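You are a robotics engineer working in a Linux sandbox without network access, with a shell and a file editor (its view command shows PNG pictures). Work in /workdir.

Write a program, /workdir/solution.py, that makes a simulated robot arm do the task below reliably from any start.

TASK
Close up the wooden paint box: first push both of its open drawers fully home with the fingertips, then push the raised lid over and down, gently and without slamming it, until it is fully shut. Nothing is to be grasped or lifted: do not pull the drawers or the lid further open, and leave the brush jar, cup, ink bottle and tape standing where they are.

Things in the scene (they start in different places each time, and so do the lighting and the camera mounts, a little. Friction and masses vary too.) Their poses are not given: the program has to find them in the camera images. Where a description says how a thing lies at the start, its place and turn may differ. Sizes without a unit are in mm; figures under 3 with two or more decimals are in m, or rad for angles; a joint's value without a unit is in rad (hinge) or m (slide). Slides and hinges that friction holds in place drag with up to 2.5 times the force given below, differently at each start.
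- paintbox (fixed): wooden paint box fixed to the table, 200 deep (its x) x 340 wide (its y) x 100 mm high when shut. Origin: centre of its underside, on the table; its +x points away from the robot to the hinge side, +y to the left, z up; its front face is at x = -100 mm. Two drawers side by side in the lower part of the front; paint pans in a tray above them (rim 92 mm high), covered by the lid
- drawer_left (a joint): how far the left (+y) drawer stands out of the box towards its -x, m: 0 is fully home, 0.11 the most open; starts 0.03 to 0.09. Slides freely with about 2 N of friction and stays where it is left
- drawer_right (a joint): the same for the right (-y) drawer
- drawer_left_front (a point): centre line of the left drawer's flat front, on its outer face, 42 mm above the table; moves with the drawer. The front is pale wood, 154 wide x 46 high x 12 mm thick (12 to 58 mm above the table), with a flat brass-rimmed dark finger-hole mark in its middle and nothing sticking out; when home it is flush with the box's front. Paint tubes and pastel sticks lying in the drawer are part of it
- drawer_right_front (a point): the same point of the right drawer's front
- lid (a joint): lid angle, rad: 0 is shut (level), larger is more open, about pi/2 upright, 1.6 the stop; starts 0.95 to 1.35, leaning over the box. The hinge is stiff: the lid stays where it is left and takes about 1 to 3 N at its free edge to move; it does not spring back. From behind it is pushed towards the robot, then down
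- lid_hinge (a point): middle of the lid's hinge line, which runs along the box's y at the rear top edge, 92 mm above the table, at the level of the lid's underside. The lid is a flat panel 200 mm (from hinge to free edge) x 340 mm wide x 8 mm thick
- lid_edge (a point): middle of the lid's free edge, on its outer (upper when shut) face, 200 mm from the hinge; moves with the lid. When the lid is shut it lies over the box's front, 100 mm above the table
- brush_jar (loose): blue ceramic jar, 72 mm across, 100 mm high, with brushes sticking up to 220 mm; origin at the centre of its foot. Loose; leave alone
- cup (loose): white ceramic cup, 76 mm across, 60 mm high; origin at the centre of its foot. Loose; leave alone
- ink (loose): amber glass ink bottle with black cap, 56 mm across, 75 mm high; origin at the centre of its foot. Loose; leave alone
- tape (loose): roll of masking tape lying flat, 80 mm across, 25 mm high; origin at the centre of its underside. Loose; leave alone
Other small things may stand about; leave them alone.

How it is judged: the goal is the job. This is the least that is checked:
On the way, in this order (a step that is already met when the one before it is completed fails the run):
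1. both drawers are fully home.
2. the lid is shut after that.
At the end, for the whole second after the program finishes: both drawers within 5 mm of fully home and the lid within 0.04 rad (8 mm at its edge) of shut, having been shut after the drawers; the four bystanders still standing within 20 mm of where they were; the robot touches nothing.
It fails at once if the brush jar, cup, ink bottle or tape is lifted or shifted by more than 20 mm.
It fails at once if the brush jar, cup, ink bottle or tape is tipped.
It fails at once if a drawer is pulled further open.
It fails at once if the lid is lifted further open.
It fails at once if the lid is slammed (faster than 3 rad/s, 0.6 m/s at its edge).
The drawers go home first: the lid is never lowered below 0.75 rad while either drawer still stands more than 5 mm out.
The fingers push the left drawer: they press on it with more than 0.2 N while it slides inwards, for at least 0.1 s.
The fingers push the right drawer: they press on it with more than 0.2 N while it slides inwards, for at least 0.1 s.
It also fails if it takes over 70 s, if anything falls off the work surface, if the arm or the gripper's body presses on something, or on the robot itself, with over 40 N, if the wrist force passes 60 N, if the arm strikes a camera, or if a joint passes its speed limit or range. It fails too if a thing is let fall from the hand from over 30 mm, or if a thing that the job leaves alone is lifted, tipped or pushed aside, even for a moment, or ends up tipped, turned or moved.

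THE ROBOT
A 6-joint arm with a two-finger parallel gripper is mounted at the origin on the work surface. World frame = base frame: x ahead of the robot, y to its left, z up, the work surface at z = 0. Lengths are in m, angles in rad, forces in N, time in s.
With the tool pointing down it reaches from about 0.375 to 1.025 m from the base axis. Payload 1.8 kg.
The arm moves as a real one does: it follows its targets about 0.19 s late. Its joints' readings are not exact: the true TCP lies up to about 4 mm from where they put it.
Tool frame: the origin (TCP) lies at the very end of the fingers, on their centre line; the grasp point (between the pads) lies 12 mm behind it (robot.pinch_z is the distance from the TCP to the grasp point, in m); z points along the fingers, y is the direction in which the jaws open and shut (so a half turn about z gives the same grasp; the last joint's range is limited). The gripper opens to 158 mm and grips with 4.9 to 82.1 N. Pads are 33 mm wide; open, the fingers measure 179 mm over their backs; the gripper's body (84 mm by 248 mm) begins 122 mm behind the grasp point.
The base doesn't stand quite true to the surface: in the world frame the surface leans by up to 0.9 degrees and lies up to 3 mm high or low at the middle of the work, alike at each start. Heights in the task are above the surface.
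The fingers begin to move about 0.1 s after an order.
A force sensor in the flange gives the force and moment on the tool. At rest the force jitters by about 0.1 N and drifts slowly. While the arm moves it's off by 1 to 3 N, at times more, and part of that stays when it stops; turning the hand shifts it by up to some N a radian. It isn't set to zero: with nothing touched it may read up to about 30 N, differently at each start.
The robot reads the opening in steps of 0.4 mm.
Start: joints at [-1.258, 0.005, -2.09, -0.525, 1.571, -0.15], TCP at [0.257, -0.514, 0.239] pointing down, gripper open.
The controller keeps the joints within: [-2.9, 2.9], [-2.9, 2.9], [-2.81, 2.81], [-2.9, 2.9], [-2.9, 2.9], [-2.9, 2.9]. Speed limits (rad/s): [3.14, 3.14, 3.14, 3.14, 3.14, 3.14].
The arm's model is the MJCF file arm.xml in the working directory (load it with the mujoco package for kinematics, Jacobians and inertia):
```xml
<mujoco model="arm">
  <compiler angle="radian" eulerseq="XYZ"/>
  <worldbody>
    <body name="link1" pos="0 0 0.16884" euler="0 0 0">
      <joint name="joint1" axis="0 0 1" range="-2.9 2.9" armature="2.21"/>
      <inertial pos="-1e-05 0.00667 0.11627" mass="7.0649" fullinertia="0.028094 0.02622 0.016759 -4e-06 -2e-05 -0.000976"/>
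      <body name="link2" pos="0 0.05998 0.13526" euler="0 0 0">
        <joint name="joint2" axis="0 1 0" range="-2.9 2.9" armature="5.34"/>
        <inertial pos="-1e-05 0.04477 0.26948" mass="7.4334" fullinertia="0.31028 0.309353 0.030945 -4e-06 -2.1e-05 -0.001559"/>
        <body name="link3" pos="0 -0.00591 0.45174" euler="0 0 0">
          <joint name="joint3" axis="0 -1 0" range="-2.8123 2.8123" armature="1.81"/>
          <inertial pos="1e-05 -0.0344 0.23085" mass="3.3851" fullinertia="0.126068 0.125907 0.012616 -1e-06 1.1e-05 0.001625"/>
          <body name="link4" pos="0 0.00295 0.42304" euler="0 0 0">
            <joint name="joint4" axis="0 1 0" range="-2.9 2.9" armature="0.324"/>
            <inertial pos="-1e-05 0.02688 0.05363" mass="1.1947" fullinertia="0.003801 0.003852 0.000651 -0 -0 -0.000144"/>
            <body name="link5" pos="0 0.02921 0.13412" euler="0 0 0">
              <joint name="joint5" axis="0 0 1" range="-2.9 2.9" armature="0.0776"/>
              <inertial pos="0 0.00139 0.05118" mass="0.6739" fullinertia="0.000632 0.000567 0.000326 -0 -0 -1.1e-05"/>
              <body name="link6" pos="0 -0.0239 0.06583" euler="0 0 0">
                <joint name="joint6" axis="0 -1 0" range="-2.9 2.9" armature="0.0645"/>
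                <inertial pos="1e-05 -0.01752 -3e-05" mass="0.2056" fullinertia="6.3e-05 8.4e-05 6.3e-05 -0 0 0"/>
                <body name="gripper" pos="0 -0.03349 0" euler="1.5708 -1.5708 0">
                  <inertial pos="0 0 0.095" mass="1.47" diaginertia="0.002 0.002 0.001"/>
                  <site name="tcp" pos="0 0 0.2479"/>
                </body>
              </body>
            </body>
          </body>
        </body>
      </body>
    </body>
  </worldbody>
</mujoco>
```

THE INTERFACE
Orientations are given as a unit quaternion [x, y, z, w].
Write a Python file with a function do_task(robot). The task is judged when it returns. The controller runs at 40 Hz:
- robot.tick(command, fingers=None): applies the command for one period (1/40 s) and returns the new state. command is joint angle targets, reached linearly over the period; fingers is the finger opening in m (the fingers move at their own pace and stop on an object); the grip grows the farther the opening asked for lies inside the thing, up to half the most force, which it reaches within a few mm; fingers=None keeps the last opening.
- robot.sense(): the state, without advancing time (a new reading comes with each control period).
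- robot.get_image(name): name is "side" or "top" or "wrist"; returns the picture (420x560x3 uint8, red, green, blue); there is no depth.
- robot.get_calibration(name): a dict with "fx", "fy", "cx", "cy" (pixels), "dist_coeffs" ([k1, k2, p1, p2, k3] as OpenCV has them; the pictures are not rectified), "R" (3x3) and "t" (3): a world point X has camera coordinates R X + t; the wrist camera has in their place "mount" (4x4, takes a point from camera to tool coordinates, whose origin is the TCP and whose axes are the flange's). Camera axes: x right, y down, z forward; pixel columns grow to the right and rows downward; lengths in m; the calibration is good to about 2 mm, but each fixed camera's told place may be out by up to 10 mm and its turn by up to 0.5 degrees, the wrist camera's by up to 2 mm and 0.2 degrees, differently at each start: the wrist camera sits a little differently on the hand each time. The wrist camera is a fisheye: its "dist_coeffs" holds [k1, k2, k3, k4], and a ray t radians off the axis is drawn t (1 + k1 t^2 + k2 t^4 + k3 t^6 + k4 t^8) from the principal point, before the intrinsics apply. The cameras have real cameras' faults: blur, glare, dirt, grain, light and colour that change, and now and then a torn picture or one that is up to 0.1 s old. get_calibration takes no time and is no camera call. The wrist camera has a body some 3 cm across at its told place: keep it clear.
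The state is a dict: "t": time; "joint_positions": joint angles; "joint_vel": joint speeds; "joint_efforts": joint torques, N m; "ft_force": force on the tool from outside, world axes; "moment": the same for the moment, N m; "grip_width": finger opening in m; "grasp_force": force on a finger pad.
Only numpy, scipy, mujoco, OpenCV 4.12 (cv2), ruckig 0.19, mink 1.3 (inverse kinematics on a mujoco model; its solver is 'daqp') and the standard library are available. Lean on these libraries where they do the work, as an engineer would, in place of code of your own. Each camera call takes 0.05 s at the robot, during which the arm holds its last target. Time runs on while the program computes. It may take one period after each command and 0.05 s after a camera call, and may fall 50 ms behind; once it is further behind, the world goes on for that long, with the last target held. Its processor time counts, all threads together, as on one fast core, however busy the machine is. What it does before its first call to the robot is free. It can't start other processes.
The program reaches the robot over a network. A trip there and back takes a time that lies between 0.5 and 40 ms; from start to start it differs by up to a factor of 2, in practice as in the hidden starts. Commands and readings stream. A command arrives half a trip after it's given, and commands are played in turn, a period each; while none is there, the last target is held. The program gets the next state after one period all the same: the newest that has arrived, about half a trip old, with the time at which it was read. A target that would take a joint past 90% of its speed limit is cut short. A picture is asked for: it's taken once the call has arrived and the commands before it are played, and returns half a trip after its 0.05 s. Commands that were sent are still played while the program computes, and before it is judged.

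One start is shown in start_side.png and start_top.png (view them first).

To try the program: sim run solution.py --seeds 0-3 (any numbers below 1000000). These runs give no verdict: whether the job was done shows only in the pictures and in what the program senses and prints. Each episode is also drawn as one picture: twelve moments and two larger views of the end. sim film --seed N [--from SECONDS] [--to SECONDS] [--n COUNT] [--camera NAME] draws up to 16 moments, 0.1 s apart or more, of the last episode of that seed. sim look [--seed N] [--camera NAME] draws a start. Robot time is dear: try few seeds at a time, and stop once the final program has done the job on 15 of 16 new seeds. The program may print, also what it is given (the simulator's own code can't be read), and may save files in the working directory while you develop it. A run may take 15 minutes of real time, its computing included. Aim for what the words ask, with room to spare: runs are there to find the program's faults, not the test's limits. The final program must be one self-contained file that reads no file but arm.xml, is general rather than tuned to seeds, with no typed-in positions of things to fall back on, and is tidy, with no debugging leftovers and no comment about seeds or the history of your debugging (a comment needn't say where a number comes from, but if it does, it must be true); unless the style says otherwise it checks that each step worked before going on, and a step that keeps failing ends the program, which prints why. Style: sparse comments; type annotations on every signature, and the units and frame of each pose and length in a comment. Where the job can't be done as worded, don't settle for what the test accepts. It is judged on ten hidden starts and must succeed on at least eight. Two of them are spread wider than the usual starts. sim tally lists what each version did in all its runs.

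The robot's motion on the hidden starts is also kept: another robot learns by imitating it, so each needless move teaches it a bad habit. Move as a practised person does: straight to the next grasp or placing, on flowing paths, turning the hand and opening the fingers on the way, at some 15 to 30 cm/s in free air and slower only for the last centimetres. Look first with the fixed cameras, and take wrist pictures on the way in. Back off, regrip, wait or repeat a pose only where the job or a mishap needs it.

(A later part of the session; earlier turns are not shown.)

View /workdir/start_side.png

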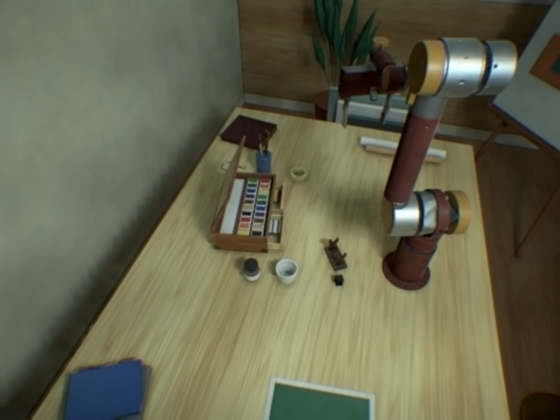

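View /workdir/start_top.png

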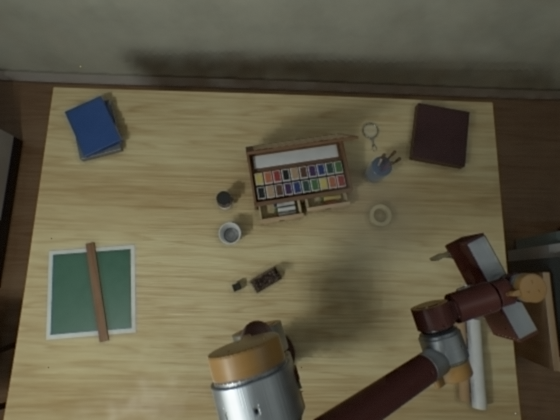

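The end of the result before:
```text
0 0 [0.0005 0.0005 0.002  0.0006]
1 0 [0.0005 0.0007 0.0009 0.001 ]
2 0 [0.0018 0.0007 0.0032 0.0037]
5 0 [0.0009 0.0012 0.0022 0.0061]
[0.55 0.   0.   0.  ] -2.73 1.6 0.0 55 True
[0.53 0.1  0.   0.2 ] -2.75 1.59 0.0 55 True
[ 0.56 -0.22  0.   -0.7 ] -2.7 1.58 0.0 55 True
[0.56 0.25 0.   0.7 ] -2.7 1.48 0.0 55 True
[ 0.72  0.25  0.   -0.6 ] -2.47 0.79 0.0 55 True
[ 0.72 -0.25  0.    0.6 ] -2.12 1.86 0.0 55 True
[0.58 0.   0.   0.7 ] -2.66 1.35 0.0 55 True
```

```bash
cd /workdir; sim run solution.py --seeds 100-107
```

```text
seed 100: ran (12.76 s, 0.05 s of it while the program computed)
  peaks (forces smoothed over 0.04 s; joint_speed as a share of its limit): {'wrist_N': 27.62, 'joint_speed': 0.39}
  printed:
    Drawers home: stop felt 1.0 mm from where it was expected.
    Lid shut: stop felt 0.7 mm from where it was expected.
seed 101: ran (11.62 s, 0.09 s of it while the program computed)
  peaks (forces smoothed over 0.04 s; joint_speed as a share of its limit): {'wrist_N': 26.52, 'joint_speed': 0.37}
  printed:
    Drawers home: stop felt 0.3 mm from where it was expected.
    Lid shut: stop felt 0.6 mm from where it was expected.
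seed 102: ran (11.76 s, 0.05 s of it while the program computed)
  peaks (forces smoothed over 0.04 s; joint_speed as a share of its limit): {'wrist_N': 27.69, 'joint_speed': 0.43}
  printed:
    Drawers home: stop felt 1.4 mm from where it was expected.
    Lid shut: stop felt 0.1 mm from where it was expected.
seed 103: ran (11.41 s)
  peaks (forces smoothed over 0.04 s; joint_speed as a share of its limit): {'wrist_N': 24.79, 'joint_speed': 0.5}
  printed:
    Drawers home: stop felt 0.9 mm from where it was expected.
    Lid shut: stop felt 1.0 mm from where it was expected.
seed 104: ran (12.66 s, 0.07 s of it while the program computed)
  peaks (forces smoothed over 0.04 s; joint_speed as a share of its limit): {'wrist_N': 31.07, 'joint_speed': 0.47}
  printed:
    Drawers home: stop felt 0.5 mm from where it was expected.
    Lid shut: stop felt 1.4 mm from where it was expected.
seed 105: ran (12.36 s, 0.05 s of it while the program computed)
  peaks (forces smoothed over 0.04 s; joint_speed as a share of its limit): {'wrist_N': 30.36, 'joint_speed': 0.52}
  printed:
    Drawers home: stop felt 0.7 mm from where it was expected.
    Lid shut: stop felt 1.8 mm from where it was expected.
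seed 106: ran (11.38 s, 0.05 s of it while the program computed)
  peaks (forces smoothed over 0.04 s; joint_speed as a share of its limit): {'wrist_N': 23.58, 'joint_speed': 0.43}
  printed:
    Drawers home: stop felt 0.5 mm from where it was expected.
    Lid shut: stop felt 1.5 mm from where it was expected.
seed 107: ran (11.48 s)
  peaks (forces smoothed over 0.04 s; joint_speed as a share of its limit): {'wrist_N': 26.94, 'joint_speed': 0.5}
  printed:
    Drawers home: stop felt 0.6 mm from where it was expected.
    Lid shut: stop felt 0.5 mm from where it was expected.
seed 100 drawn, picture: /workdir/pics/film_36_100.png
seed 101 drawn, picture: /workdir/pics/film_36_101.png
seed 102 drawn, picture: /workdir/pics/film_36_102.png
seed 103 drawn, picture: /workdir/pics/film_36_103.png
seed 104 drawn, picture: /workdir/pics/film_36_104.png
seed 105 drawn, picture: /workdir/pics/film_36_105.png
seed 106 drawn, picture: /workdir/pics/film_36_106.png
seed 107 drawn, picture: /workdir/pics/film_36_107.png
8 run
```

```bash
cd /workdir; cat > mont.py <<'E'
import cv2,numpy as np,glob,sys
rows=[]
for s in range(int(sys.argv[1]),int(sys.argv[2])+1):
    im=cv2.imread(sorted(glob.glob(f'pics/film_*_{s}.png'))[-1])
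    c=lambda k:cv2.resize(im[k//4*225+65:k//4*225+215,k%4*300+70:k%4*300+220],(300,300),interpolation=cv2.INTER_CUBIC)
    rows.append(np.hstack([c(0),c(7),c(11)]))
cv2.imwrite('m.png',np.vstack([np.hstack(rows[i:i+2]) for i in range(0,len(rows),2)]))
E
python mont.py 100 107
```

View /workdir/m.png

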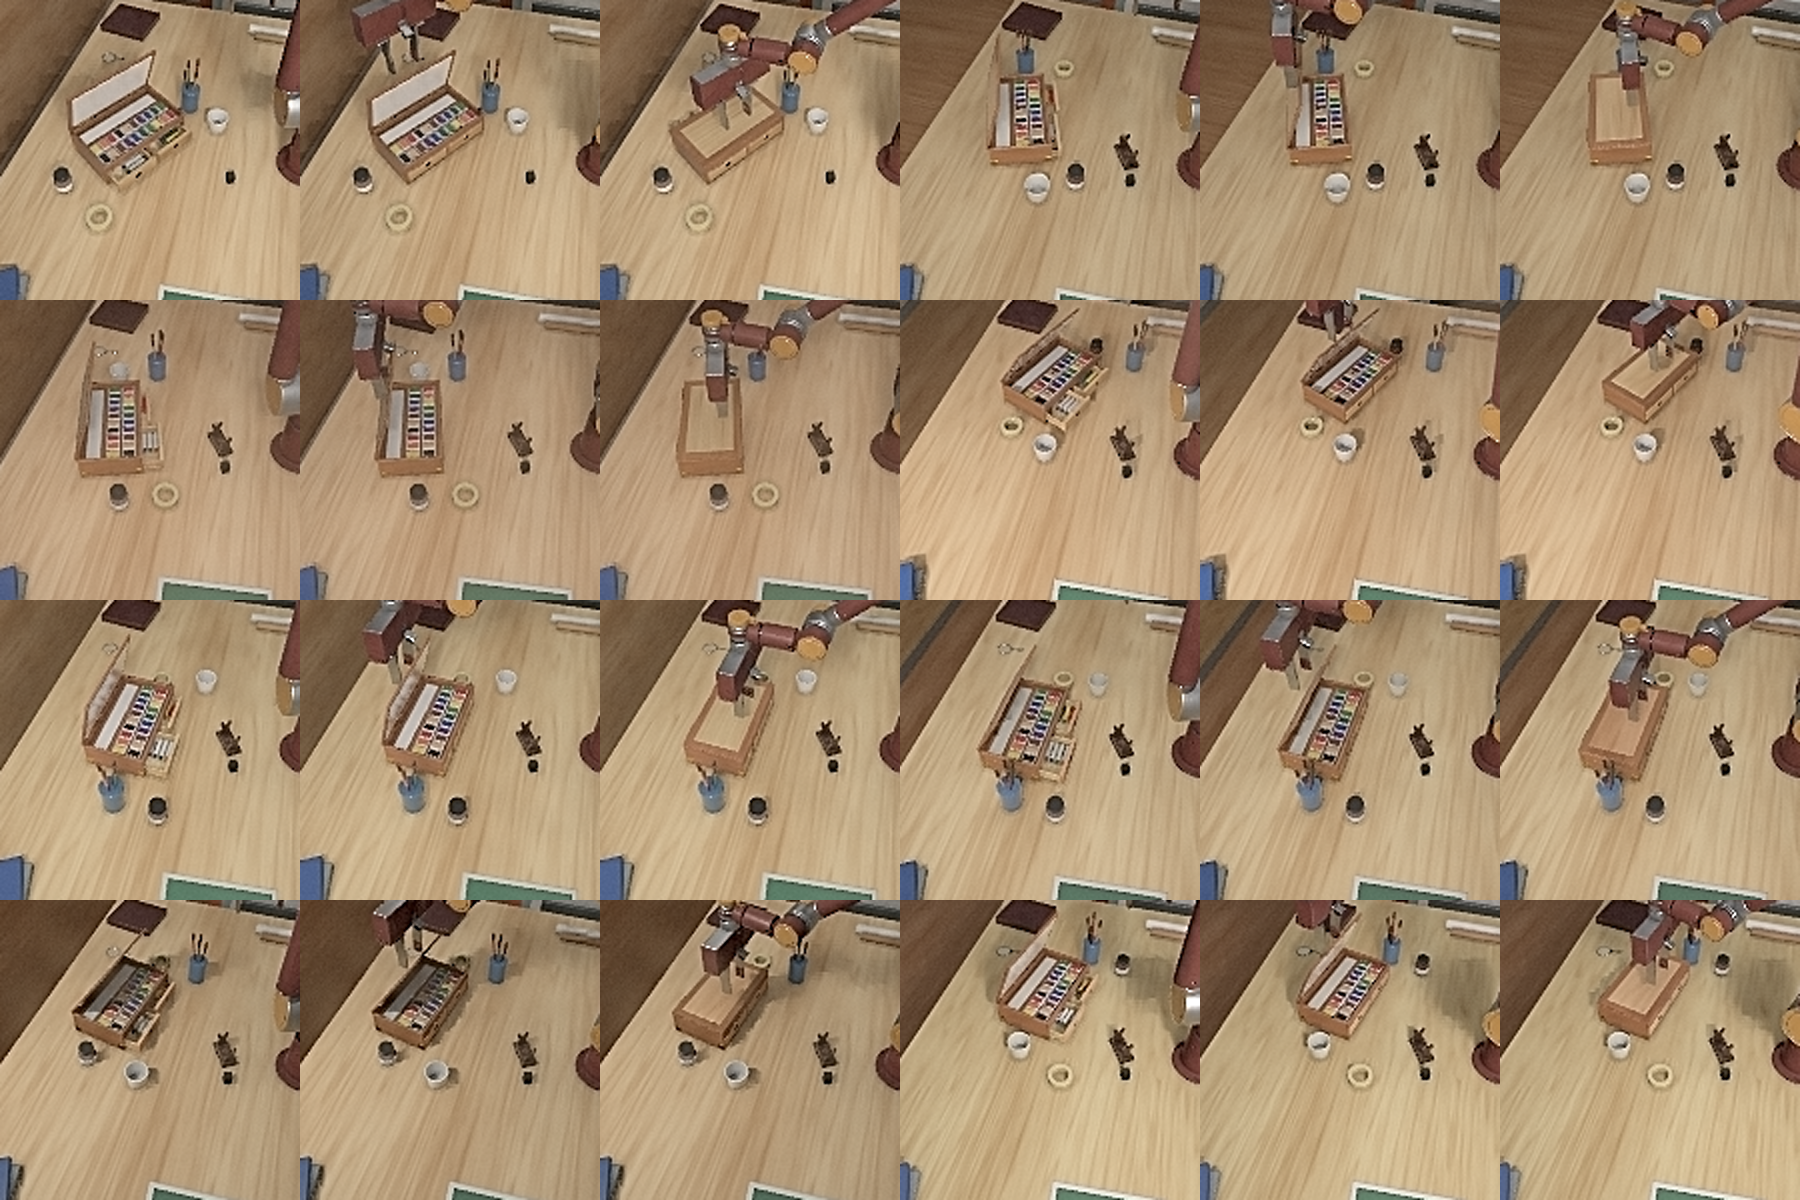

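```bash
cd /workdir; sim film --seed 102 --from 6.2 --to 8.4 --n 12 --camera side; sim run solution.py --seeds 108-115 | grep -v drawn; python mont.py 108 115; cp $(ls -t pics/part_*_102.png | head -1) m2.png
```

View /workdir/m.png

View /workdir/m2.png

```text
picture: /workdir/pics/part_1_102.png
seed 108: ran (12.02 s, 0.07 s of it while the program computed)
  peaks (forces smoothed over 0.04 s; joint_speed as a share of its limit): {'wrist_N': 26.75, 'joint_speed': 0.43}
  printed:
    Drawers home: stop felt 0.1 mm from where it was expected.
    Lid shut: stop felt 1.8 mm from where it was expected.
seed 109: ran (11.87 s, 0.08 s of it while the program computed)
  peaks (forces smoothed over 0.04 s; joint_speed as a share of its limit): {'wrist_N': 24.92, 'joint_speed': 0.47}
  printed:
    Drawers home: stop felt 1.3 mm from where it was expected.
    Lid shut: stop felt 0.3 mm from where it was expected.
seed 110: ran (11.87 s, 0.09 s of it while the program computed)
  peaks (forces smoothed over 0.04 s; joint_speed as a share of its limit): {'wrist_N': 26.46, 'joint_speed': 0.44}
  printed:
    Drawers home: stop felt 1.2 mm from where it was expected.
    Lid shut: stop felt 1.5 mm from where it was expected.
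seed 111: ran (11.81 s)
  peaks (forces smoothed over 0.04 s; joint_speed as a share of its limit): {'wrist_N': 27.54, 'joint_speed': 0.48}
  printed:
    Drawers home: stop felt 0.6 mm from where it was expected.
    Lid shut: stop felt 1.3 mm from where it was expected.
seed 112: ran (12.41 s, 0.05 s of it while the program computed)
  peaks (forces smoothed over 0.04 s; joint_speed as a share of its limit): {'wrist_N': 24.11, 'joint_speed': 0.43}
  printed:
    Drawers home: stop felt 0.3 mm from where it was expected.
    Lid shut: stop felt 1.4 mm from where it was expected.
seed 113: ran (11.55 s, 0.06 s of it while the program computed)
  peaks (forces smoothed over 0.04 s; joint_speed as a share of its limit): {'wrist_N': 25.65, 'joint_speed': 0.44}
  printed:
    Drawers home: stop felt 2.9 mm from where it was expected.
    Lid shut: stop felt 0.0 mm from where it was expected.
seed 114: ran (10.76 s, 0.05 s of it while the program computed)
  peaks (forces smoothed over 0.04 s; joint_speed as a share of its limit): {'wrist_N': 24.47, 'joint_speed': 0.41}
  printed:
    Drawers home: stop felt 0.1 mm from where it was expected.
    Lid shut: stop felt 0.6 mm from where it was expected.
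seed 115: ran (12.31 s, 0.05 s of it while the program computed)
  peaks (forces smoothed over 0.04 s; joint_speed as a share of its limit): {'wrist_N': 25.43, 'joint_speed': 0.44}
  printed:
    Drawers home: stop felt 1.9 mm from where it was expected.
    Lid shut: stop felt 0.4 mm from where it was expected.
8 run
```

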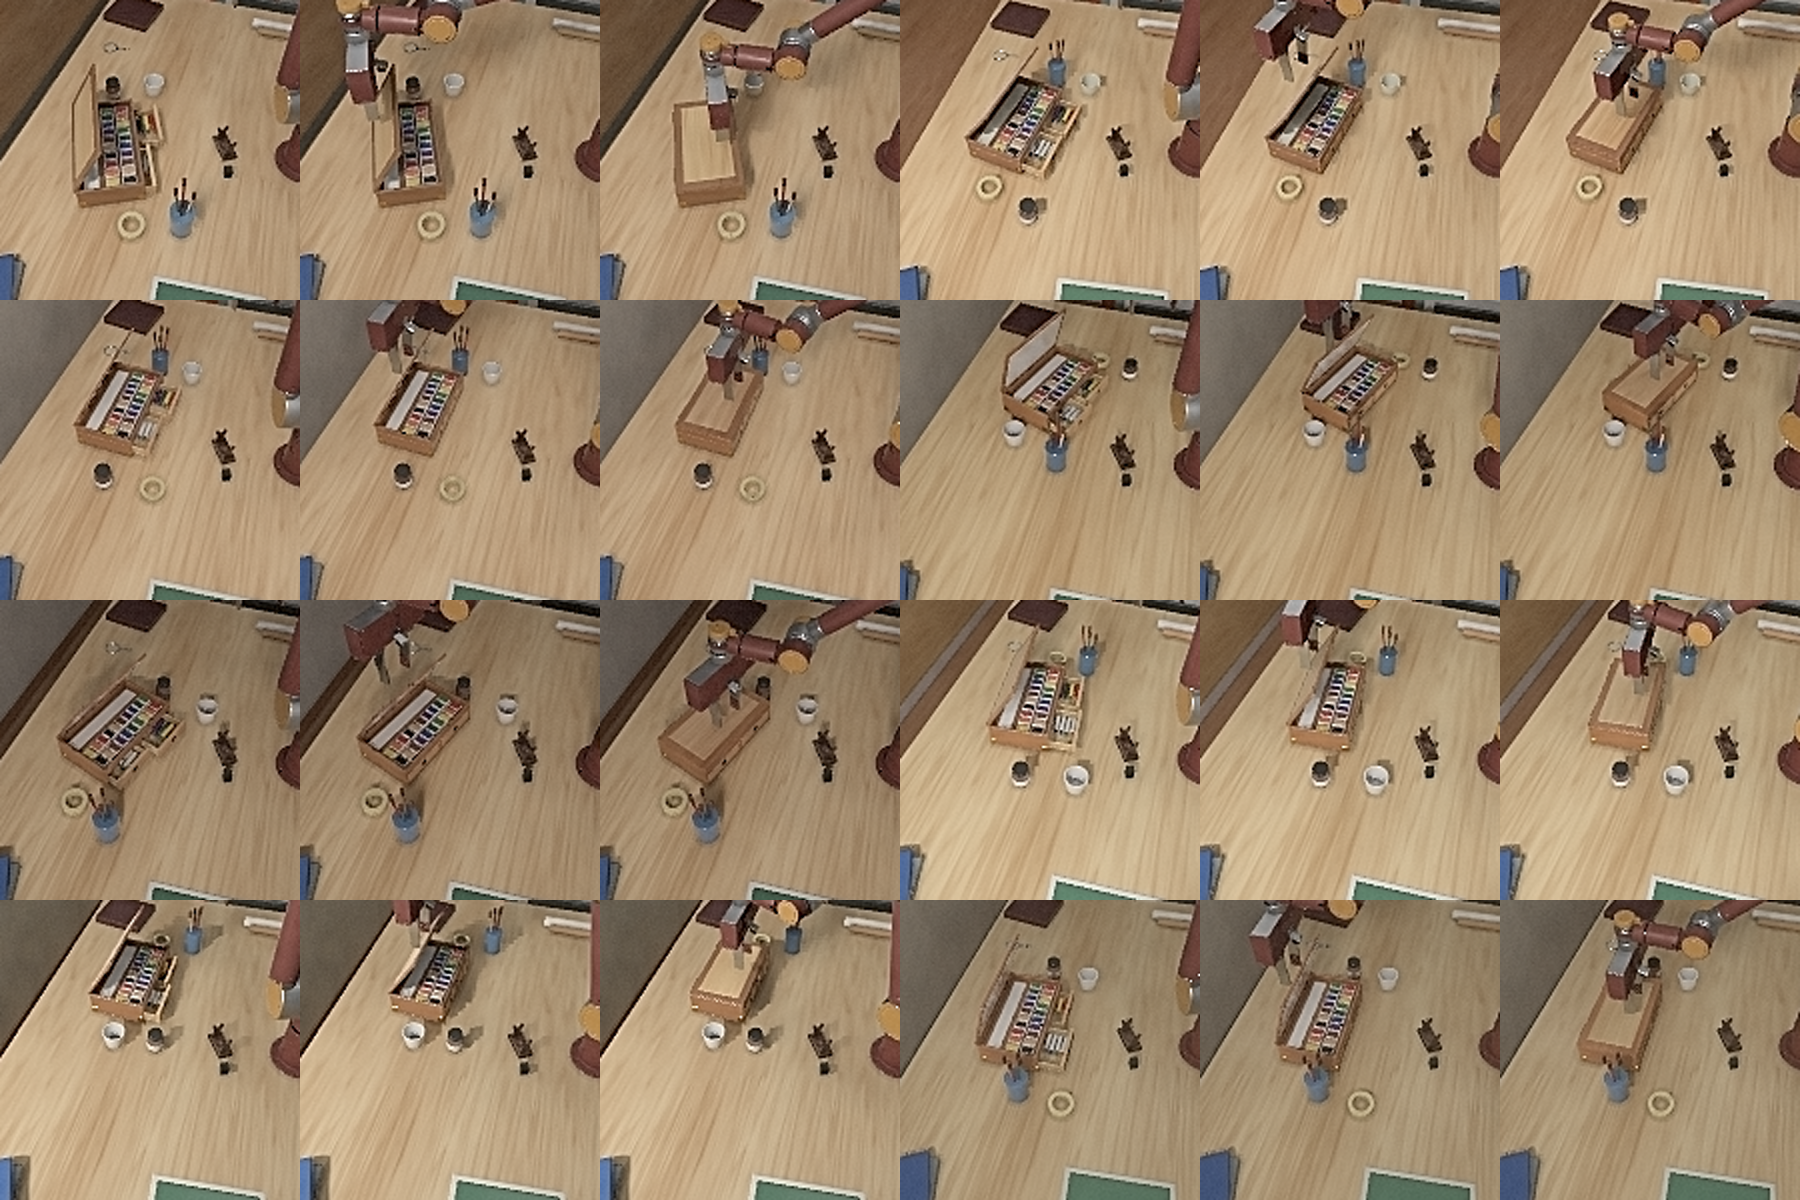

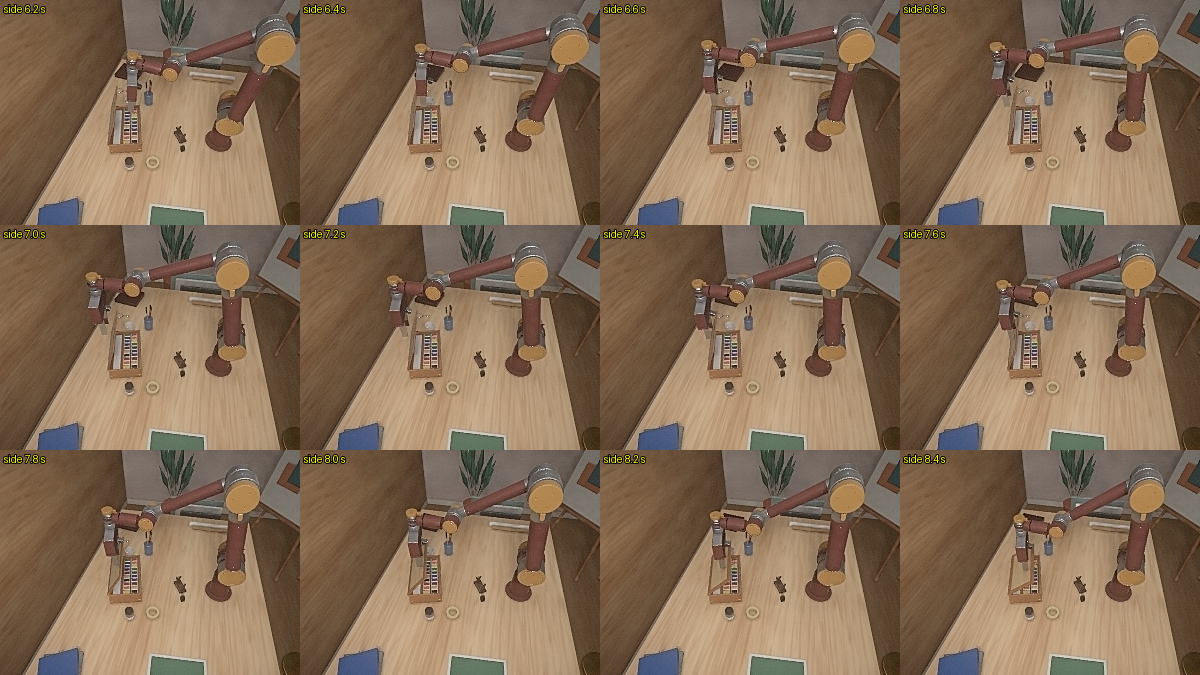

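```bash
cd /workdir; sim tally; sed -n '1,65p;250,470p' solution.py
```

```text
version 1, cap.py: 1 runs, on seeds 0; peak wrist force 0 N, highest fall 0 mm, largest shift of a thing to be left alone 0 mm
version 2, cap.py: 19 runs, on seeds 1-19; peak wrist force 0 N, highest fall 0 mm, largest shift of a thing to be left alone 0 mm
version 3, explore.py: 1 runs, on seeds 9; peak wrist force 61 N, highest fall 0 mm, largest shift of a thing to be left alone 0 mm
version 4, explore.py: 1 runs, on seeds 9; peak wrist force 20 N, highest fall 0 mm, largest shift of a thing to be left alone 0 mm
version 5, logged.py: 2 runs, on seeds 9,13; peak wrist force 26 N, highest fall 0 mm, largest shift of a thing to be left alone 0 mm
version 6, logged.py: 4 runs, on seeds 7,9-10,13; peak wrist force 28 N, highest fall 0 mm, largest shift of a thing to be left alone 0 mm
version 7, solution.py as it stands: 16 runs, on seeds 100-115; peak wrist force 31 N, highest fall 0 mm, largest shift of a thing to be left alone 0 mm
"""Close the paint box: push both drawers home together, one fingertip on each, then lower the lid.

Lengths are in m, angles in rad, forces in N. The box frame has its origin at the centre of the
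box's underside, x towards the hinge, y to the left and z up.
A box pose, `box` throughout, is (x, y, z, yaw) in the world frame.
A hand pose is (x, y, z, yaw, tilt) of the TCP: at tilt 0 the fingers point straight down, and a
positive tilt makes the fingertips lead along the yaw.
"""
from dataclasses import dataclass
from functools import cached_property
from typing import Any

import cv2
import mink
import mujoco
import numpy as np
from scipy.interpolate import BSpline
from scipy.ndimage import gaussian_filter1d
from scipy.spatial.transform import Rotation

cv2.setNumThreads(1)

# The box: m and rad, box frame.
FRONT_X = -0.100
HALF_WIDTH = 0.170
HINGE = np.array([0.100, 0.0, 0.092])
LID_LENGTH, LID_THICKNESS = 0.200, 0.008
LID_ANGLES = np.arange(0.85, 1.46, 0.01)
DRAWER_Y = (0.006, 0.160)  # inner and outer end of a drawer's front
DRAWER_Z = (0.012, 0.058)  # its lower and upper edge
DRAWER_THICKNESS = 0.012
DRAWER_OPENINGS = np.arange(0.028, 0.093, 0.001)

# The two rows of ten paint pans that serve as the landmark: m, box frame.
PAN_CENTRE = np.array([-0.035, 0.0, 0.080])
PAN_PITCH = (0.050, 0.0307)
# RGB of the rear row from left to right; the front row is the same sequence, three further on.
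PAINTS = np.array([(215, 205, 80), (215, 120, 70), (190, 50, 60), (40, 44, 52), (205, 170, 125),
                   (105, 60, 48), (80, 40, 120), (40, 60, 165), (30, 90, 78), (65, 135, 60)], np.float32)
FIT_STEP = 0.0025  # m, size of a cell of the pans' pattern
FIT_CELLS = np.array([19, 58])  # cells from its middle to its border, along x and y
MIN_MATCH = 0.5  # least correlation between a picture and the pattern
PICTURE_ATTEMPTS = 4

# The hand: m and rad; heights in the box frame.
FINGER_GAP = 0.080  # puts one fingertip on each drawer
PAD_HALF_WIDTH = 0.0165
TRAVEL_Z = 0.275  # clears the brushes
LOOK_Z = 0.210  # where the wrist picture is taken on the way down
PUSH_Z = 0.035
DRAWERS_HOME = np.array([FRONT_X - PAD_HALF_WIDTH, 0.0, PUSH_Z])  # TCP with the drawers shut
STAND_OFF = 0.020  # between the fingers and the outermost drawer on the way down
LID_RADIUS = 0.165  # from the hinge to where the fingertips rest
MAX_TILT = 0.24

PERIOD = 1 / 40  # s
FREE_SPEED, LOOK_SPEED, PUSH_SPEED, CREEP_SPEED = 0.28, 0.18, 0.12, 0.012  # m/s
ACCELERATION = 0.7  # m/s^2
CREEP_ZONE = 0.007  # m before a stop is expected
OVERTRAVEL = 0.012  # m past it, at most
FEEL_ZONE = 0.018  # m around it, within which a rise in force counts as the stop
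STOP_TOLERANCE = 0.005  # m, between where it is felt and where it is expected
STOP_FORCES = (5.0, 14.0, 16.0)  # N of rise, for the first push and for repeats, which start unloaded
GUARD_FORCE = 30.0  # N, anywhere

    return edge_contrast(view, box, starts, ends).reshape(-1, len(DRAWER_OPENINGS)).mean(0)


def widest_plausible(openings: np.ndarray, scores: np.ndarray) -> float:
    """The largest opening (m or rad) that fits nearly as well as the best: erring that way keeps the hand clear."""
    return float(openings[scores >= 0.88 * scores.max()].max())


def survey(robot: Any) -> tuple[np.ndarray, float, float]:
    """From the fixed cameras: box pose (m and rad, world frame), wider drawer opening (m) and lid angle (rad)."""
    for attempts_left in reversed(range(PICTURE_ATTEMPTS)):
        views = [fixed_view(robot, name) for name in ("top", "side")]
        guess = search_box(views)
        # Each camera keeps its own box pose, which takes up its calibration error.
        fits = [(view, box) for view in views if (box := fit_box(view, guess, fit_height=False)) is not None]
        if len(fits) == len(views) or (fits and not attempts_left):
            drawer = max(widest_plausible(DRAWER_OPENINGS, sum(drawer_scores(*fit, side) for fit in fits))
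                         for side in (1, -1))
            lid = widest_plausible(LID_ANGLES, sum(lid_scores(*fit) for fit in fits))
            return np.mean([box for _, box in fits], axis=0), drawer, lid
    raise Failure("the fixed cameras do not show the open paint box")


# ---------------------------------------------------------------- motion

def plan(waypoints: list[list[float]], creep: float = 0.0) -> np.ndarray:
    """Hand poses, one per period, along the spline that the waypoints shape, from rest to rest.

    A waypoint is a hand pose (m and rad, any one frame) followed by a speed limit in m/s.
    The last `creep` m are covered at CREEP_SPEED.
    """
    degree = min(3, len(waypoints) - 1)
    knots = np.pad(np.linspace(0, 1, len(waypoints) - degree + 1), degree, mode="edge")
    curve = BSpline(knots, np.array(waypoints), degree)(np.linspace(0, 1, 800))
    poses, speed = curve[:, :5], curve[:, 5]
    steps = np.linalg.norm(np.diff(poses, axis=0) * [1, 1, 1, 0.1, 0.1], axis=1) + 1e-9
    distance = np.append(0, np.cumsum(steps))
    bend = np.linalg.norm(np.gradient(np.gradient(poses[:, :3], distance, axis=0), distance, axis=0), axis=1)
    speed = np.minimum(speed, np.sqrt(ACCELERATION / (bend + 1e-9)))
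    speed[distance > distance[-1] - creep] = CREEP_SPEED
    speed[[0, -1]] = 0
    gain = 2 * ACCELERATION * distance
    squared = np.minimum.accumulate(speed ** 2 - gain) + gain
    squared = np.minimum.accumulate((squared + gain)[::-1])[::-1] - gain
    speed = np.sqrt(np.maximum(squared, 0))
    times = np.append(0, np.cumsum(2 * steps / (speed[1:] + speed[:-1])))
    ticks = np.arange(-1, times[-1] / PERIOD + 3) * PERIOD
    progress = gaussian_filter1d(np.interp(ticks, times, distance), 1.5, mode="nearest")
    return np.stack([np.interp(progress, distance, column) for column in poses.T], axis=1)


@dataclass
class Stop:
    """Where a push is expected to meet a hard stop."""
    place: np.ndarray  # TCP; m, world frame
    direction: np.ndarray  # of the push; unit vector, world frame
    rise: float  # N above the drag just before it


class Arm:
    """Streams hand poses to the robot and watches the wrist force."""

    def __init__(self, robot: Any) -> None:
        model = mujoco.MjModel.from_xml_path("arm.xml")
        self.robot = robot
        self.commanded, self.measured = mink.Configuration(model), mink.Configuration(model)
        self.task = mink.FrameTask("tcp", "site", position_cost=1.0, orientation_cost=0.3)
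        self.limits = [mink.ConfigurationLimit(model, min_distance_from_limits=0.03)]
        state = robot.sense()
        self.commanded.update(state["joint_positions"])
        self.free_force = np.array(state["ft_force"])  # N, world frame
        tool = self.tool_frame(state["joint_positions"])
        yaw, pitch, _ = Rotation.from_matrix(tool[:3, :3]).as_euler("ZYX")
        self.pose = np.array([*tool[:3, 3], yaw, -pitch])  # last hand pose sent; m and rad, world frame

    def tool_frame(self, joints: np.ndarray) -> np.ndarray:
        """4x4, m, tool frame to world frame, for joint angles in rad."""
        self.measured.update(joints)
        return self.measured.get_transform_frame_to_world("tcp", "site").as_matrix()

    def position(self) -> np.ndarray:
        """Measured TCP; m, world frame."""
        return self.tool_frame(self.robot.sense()["joint_positions"])[:3, 3]

    def step(self, pose: np.ndarray) -> np.ndarray:
        """Sends one hand pose (m and rad, world frame). Returns the contact force (N, world frame)."""
        rotation = Rotation.from_euler("ZYX", [pose[3], -pose[4], np.pi]).as_matrix()
        self.task.set_target(mink.SE3.from_rotation_and_translation(mink.SO3.from_matrix(rotation), pose[:3]))
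        for _ in range(2):
            velocity = mink.solve_ik(self.commanded, [self.task], PERIOD, "daqp", 1e-6, limits=self.limits)
            self.commanded.integrate_inplace(velocity, PERIOD)
        self.pose = pose
        return self.robot.tick(self.commanded.q, FINGER_GAP)["ft_force"] - self.free_force

    def follow(self, path: np.ndarray, stop: Stop | None = None) -> bool:
        """Follows hand poses (m and rad, world frame). Ends early, returning True, when `stop` is felt."""
        drag = np.inf
        for i, pose in enumerate(path):
            force = self.step(pose)
            if stop is not None and np.linalg.norm(self.position() - stop.place) < FEEL_ZONE:
                resistance = -force @ stop.direction
                drag = min(drag, resistance)
                if resistance > drag + stop.rise:
                    return True
            leaving_contact = i * PERIOD < 0.5
            if np.linalg.norm(force) > GUARD_FORCE and not leaving_contact:
                for earlier in path[max(i - 40, 0):i][::-1]:
                    self.step(earlier)
                raise Failure(f"the hand met {np.linalg.norm(force):.0f} N where it expected no stop")
        return False

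    def repeat_push(self, stop: Stop) -> np.ndarray:
        """Hand poses (m and rad, world frame) that ease off and push on to `stop` once more."""
        places = (self.pose[:3], self.position() - 0.015 * stop.direction, stop.place + OVERTRAVEL * stop.direction)
        return plan([[*place, *self.pose[3:], PUSH_SPEED] for place in places], creep=CREEP_ZONE + OVERTRAVEL)

    def withdraw(self, stop: Stop) -> None:
        """Takes the fingertips straight off `stop`."""
        clear = [*(self.pose[:3] - 0.05 * stop.direction), *self.pose[3:]]
        self.follow(plan([[*self.pose, FREE_SPEED], [*clear, FREE_SPEED]]))

    def locate_box(self, guess: np.ndarray) -> np.ndarray | None:
        """Refines a box pose (m and rad, world frame) with the wrist camera; None if no picture shows the pans."""
        calibration = self.robot.get_calibration("wrist")
        for _ in range(PICTURE_ATTEMPTS):
            before = self.robot.sense()["joint_positions"]
            image = self.robot.get_image("wrist")
            tool = self.tool_frame((before + self.robot.sense()["joint_positions"]) / 2)
            box = fit_box(View(image, calibration, np.linalg.inv(tool @ calibration["mount"])), guess, fit_height=True)
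            if box is not None:
                return box
        return None


# ---------------------------------------------------------------- the job

def reachable_tilt(box: np.ndarray, x: float) -> float:
    """Tilt (rad) at drawer height and `x` (m, box frame) that keeps the elbow clear of its limit."""
    reach = np.linalg.norm(to_world(box, np.array([x, 0, 0]))[:2])
    return float(np.clip((reach - 0.395) / 0.32, -MAX_TILT, MAX_TILT))


def drawer_path(start: np.ndarray, box: np.ndarray, opening: float) -> np.ndarray:
    """Hand poses from `start` over the bystanders, down in front of the drawers and inwards; m and rad, box frame."""
    x = DRAWERS_HOME[0] - opening - STAND_OFF
    tilt = reachable_tilt(box, x)
    look_tilt = max(tilt, 0.0)  # keeps the pans in the wrist camera's view
    final_tilt = max(reachable_tilt(box, DRAWERS_HOME[0]), 0.1)  # keeps the rest of the fingers off the box
    way = [x, 0] - start[:2]
    near = [x, 0] - 0.16 * way / np.linalg.norm(way)
    return plan([[*start, FREE_SPEED],
                 [*(start[:2] + 0.25 * way), TRAVEL_Z, 0.7 * start[3], 0.3 * look_tilt, FREE_SPEED],
                 [*near, TRAVEL_Z, 0, look_tilt, FREE_SPEED],
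                 [x, 0, TRAVEL_Z, 0, look_tilt, LOOK_SPEED],
                 [x, 0, 0.15, 0, look_tilt, LOOK_SPEED],
                 [x, 0, 0.08, 0, (look_tilt + tilt) / 2, FREE_SPEED],
                 [x, 0, PUSH_Z, 0, tilt, PUSH_SPEED],
                 [x + 0.025, 0, PUSH_Z, 0, tilt, PUSH_SPEED],
                 [*(DRAWERS_HOME - [0.012, 0, 0]), 0, final_tilt, PUSH_SPEED],
                 [*(DRAWERS_HOME + [OVERTRAVEL, 0, 0]), 0, final_tilt, PUSH_SPEED]], creep=CREEP_ZONE + OVERTRAVEL)


def drawer_stop(box: np.ndarray, rise: float) -> Stop:
    """The drawers' stop for a box pose (m and rad, world frame) and a rise in force (N)."""
    return Stop(to_world(box, DRAWERS_HOME), np.array([np.cos(box[3]), np.sin(box[3]), 0]), rise)


def close_drawers(arm: Arm, box: np.ndarray, opening: float) -> np.ndarray:
    """Pushes both drawers, at most `opening` m out, home. Returns a better box pose (m and rad, world frame)."""
    path = drawer_path(to_box(box, arm.pose), box, opening)
    way_in, rest = np.split(path, [np.flatnonzero(path[:, 2] > LOOK_Z)[-1]])
    arm.follow(to_world(box, way_in))

    seen = arm.locate_box(box)
    if seen is None:
        raise Failure("the wrist camera does not show the paint pans")
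    seen[2] = box[2]  # a picture taken on the way down may be stale, which spoils the height it gives
    blend = np.sin(np.clip(np.arange(len(rest)) * PERIOD / 0.6, 0, 1) * np.pi / 2)[:, None] ** 2
    path = (1 - blend) * to_world(box, rest) + blend * to_world(seen, rest)
    box = seen

    for rise in STOP_FORCES:
        felt = arm.follow(path, drawer_stop(box, rise))
        if (seen := arm.locate_box(box)) is not None:
            box = seen
        stop = drawer_stop(box, rise)
        short = (stop.place - arm.position()) @ stop.direction
        if felt and abs(short) < STOP_TOLERANCE:
            print(f"Drawers home: stop felt {abs(short) * 1000:.1f} mm from where it was expected.")
            return box
        path = arm.repeat_push(stop)
    arm.withdraw(stop)
    raise Failure(f"the drawers' stop was not felt in its place (the push ended {short * 1000:.0f} mm short)")


def on_lid(angle: float, radius: float = LID_RADIUS) -> np.ndarray:
    """TCP (m, box frame) of the upright hand whose near fingertip corners touch the lid; rad and m."""
    return lid_point(angle, radius) + [PAD_HALF_WIDTH, 0, 0]


def lid_path(start: np.ndarray, angle: float) -> np.ndarray:
    """Hand poses from `start` at the drawers, over the lid's edge and round its hinge; m and rad, box frame."""
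    edge_x, _, edge_z = lid_point(angle, LID_LENGTH)
    behind = on_lid(angle + 0.2, LID_RADIUS + 0.01)
    clear_x, crest_z = DRAWERS_HOME[0] - 0.02, edge_z + 0.035
    stroke = np.linspace(angle, -OVERTRAVEL / LID_RADIUS, 10)
    return plan([[*start, PUSH_SPEED],
                 [clear_x, 0, start[2] + 0.005, 0, start[4], FREE_SPEED],
                 [clear_x, 0, 0.13, 0, 0.9 * start[4], FREE_SPEED],
                 [edge_x - 0.07, 0, crest_z, 0, 0.3 * start[4], FREE_SPEED],
                 [edge_x + 0.02, 0, crest_z, 0, 0, FREE_SPEED],
                 [behind[0], 0, edge_z + 0.015, 0, 0, LOOK_SPEED],
                 [*behind, 0, 0, PUSH_SPEED],
                 *([*on_lid(a), 0, 0, PUSH_SPEED] for a in stroke)], creep=CREEP_ZONE + OVERTRAVEL)


def close_lid(arm: Arm, box: np.ndarray, angle: float) -> None:
    """Lowers the lid from `angle` rad onto its stop and lifts the hand off; box in m and rad, world frame."""
    path = to_world(box, lid_path(to_box(box, arm.pose), angle))
    for rise in STOP_FORCES:
        stop = Stop(to_world(box, on_lid(0.0)), np.array([0, 0, -1.0]), rise)
```

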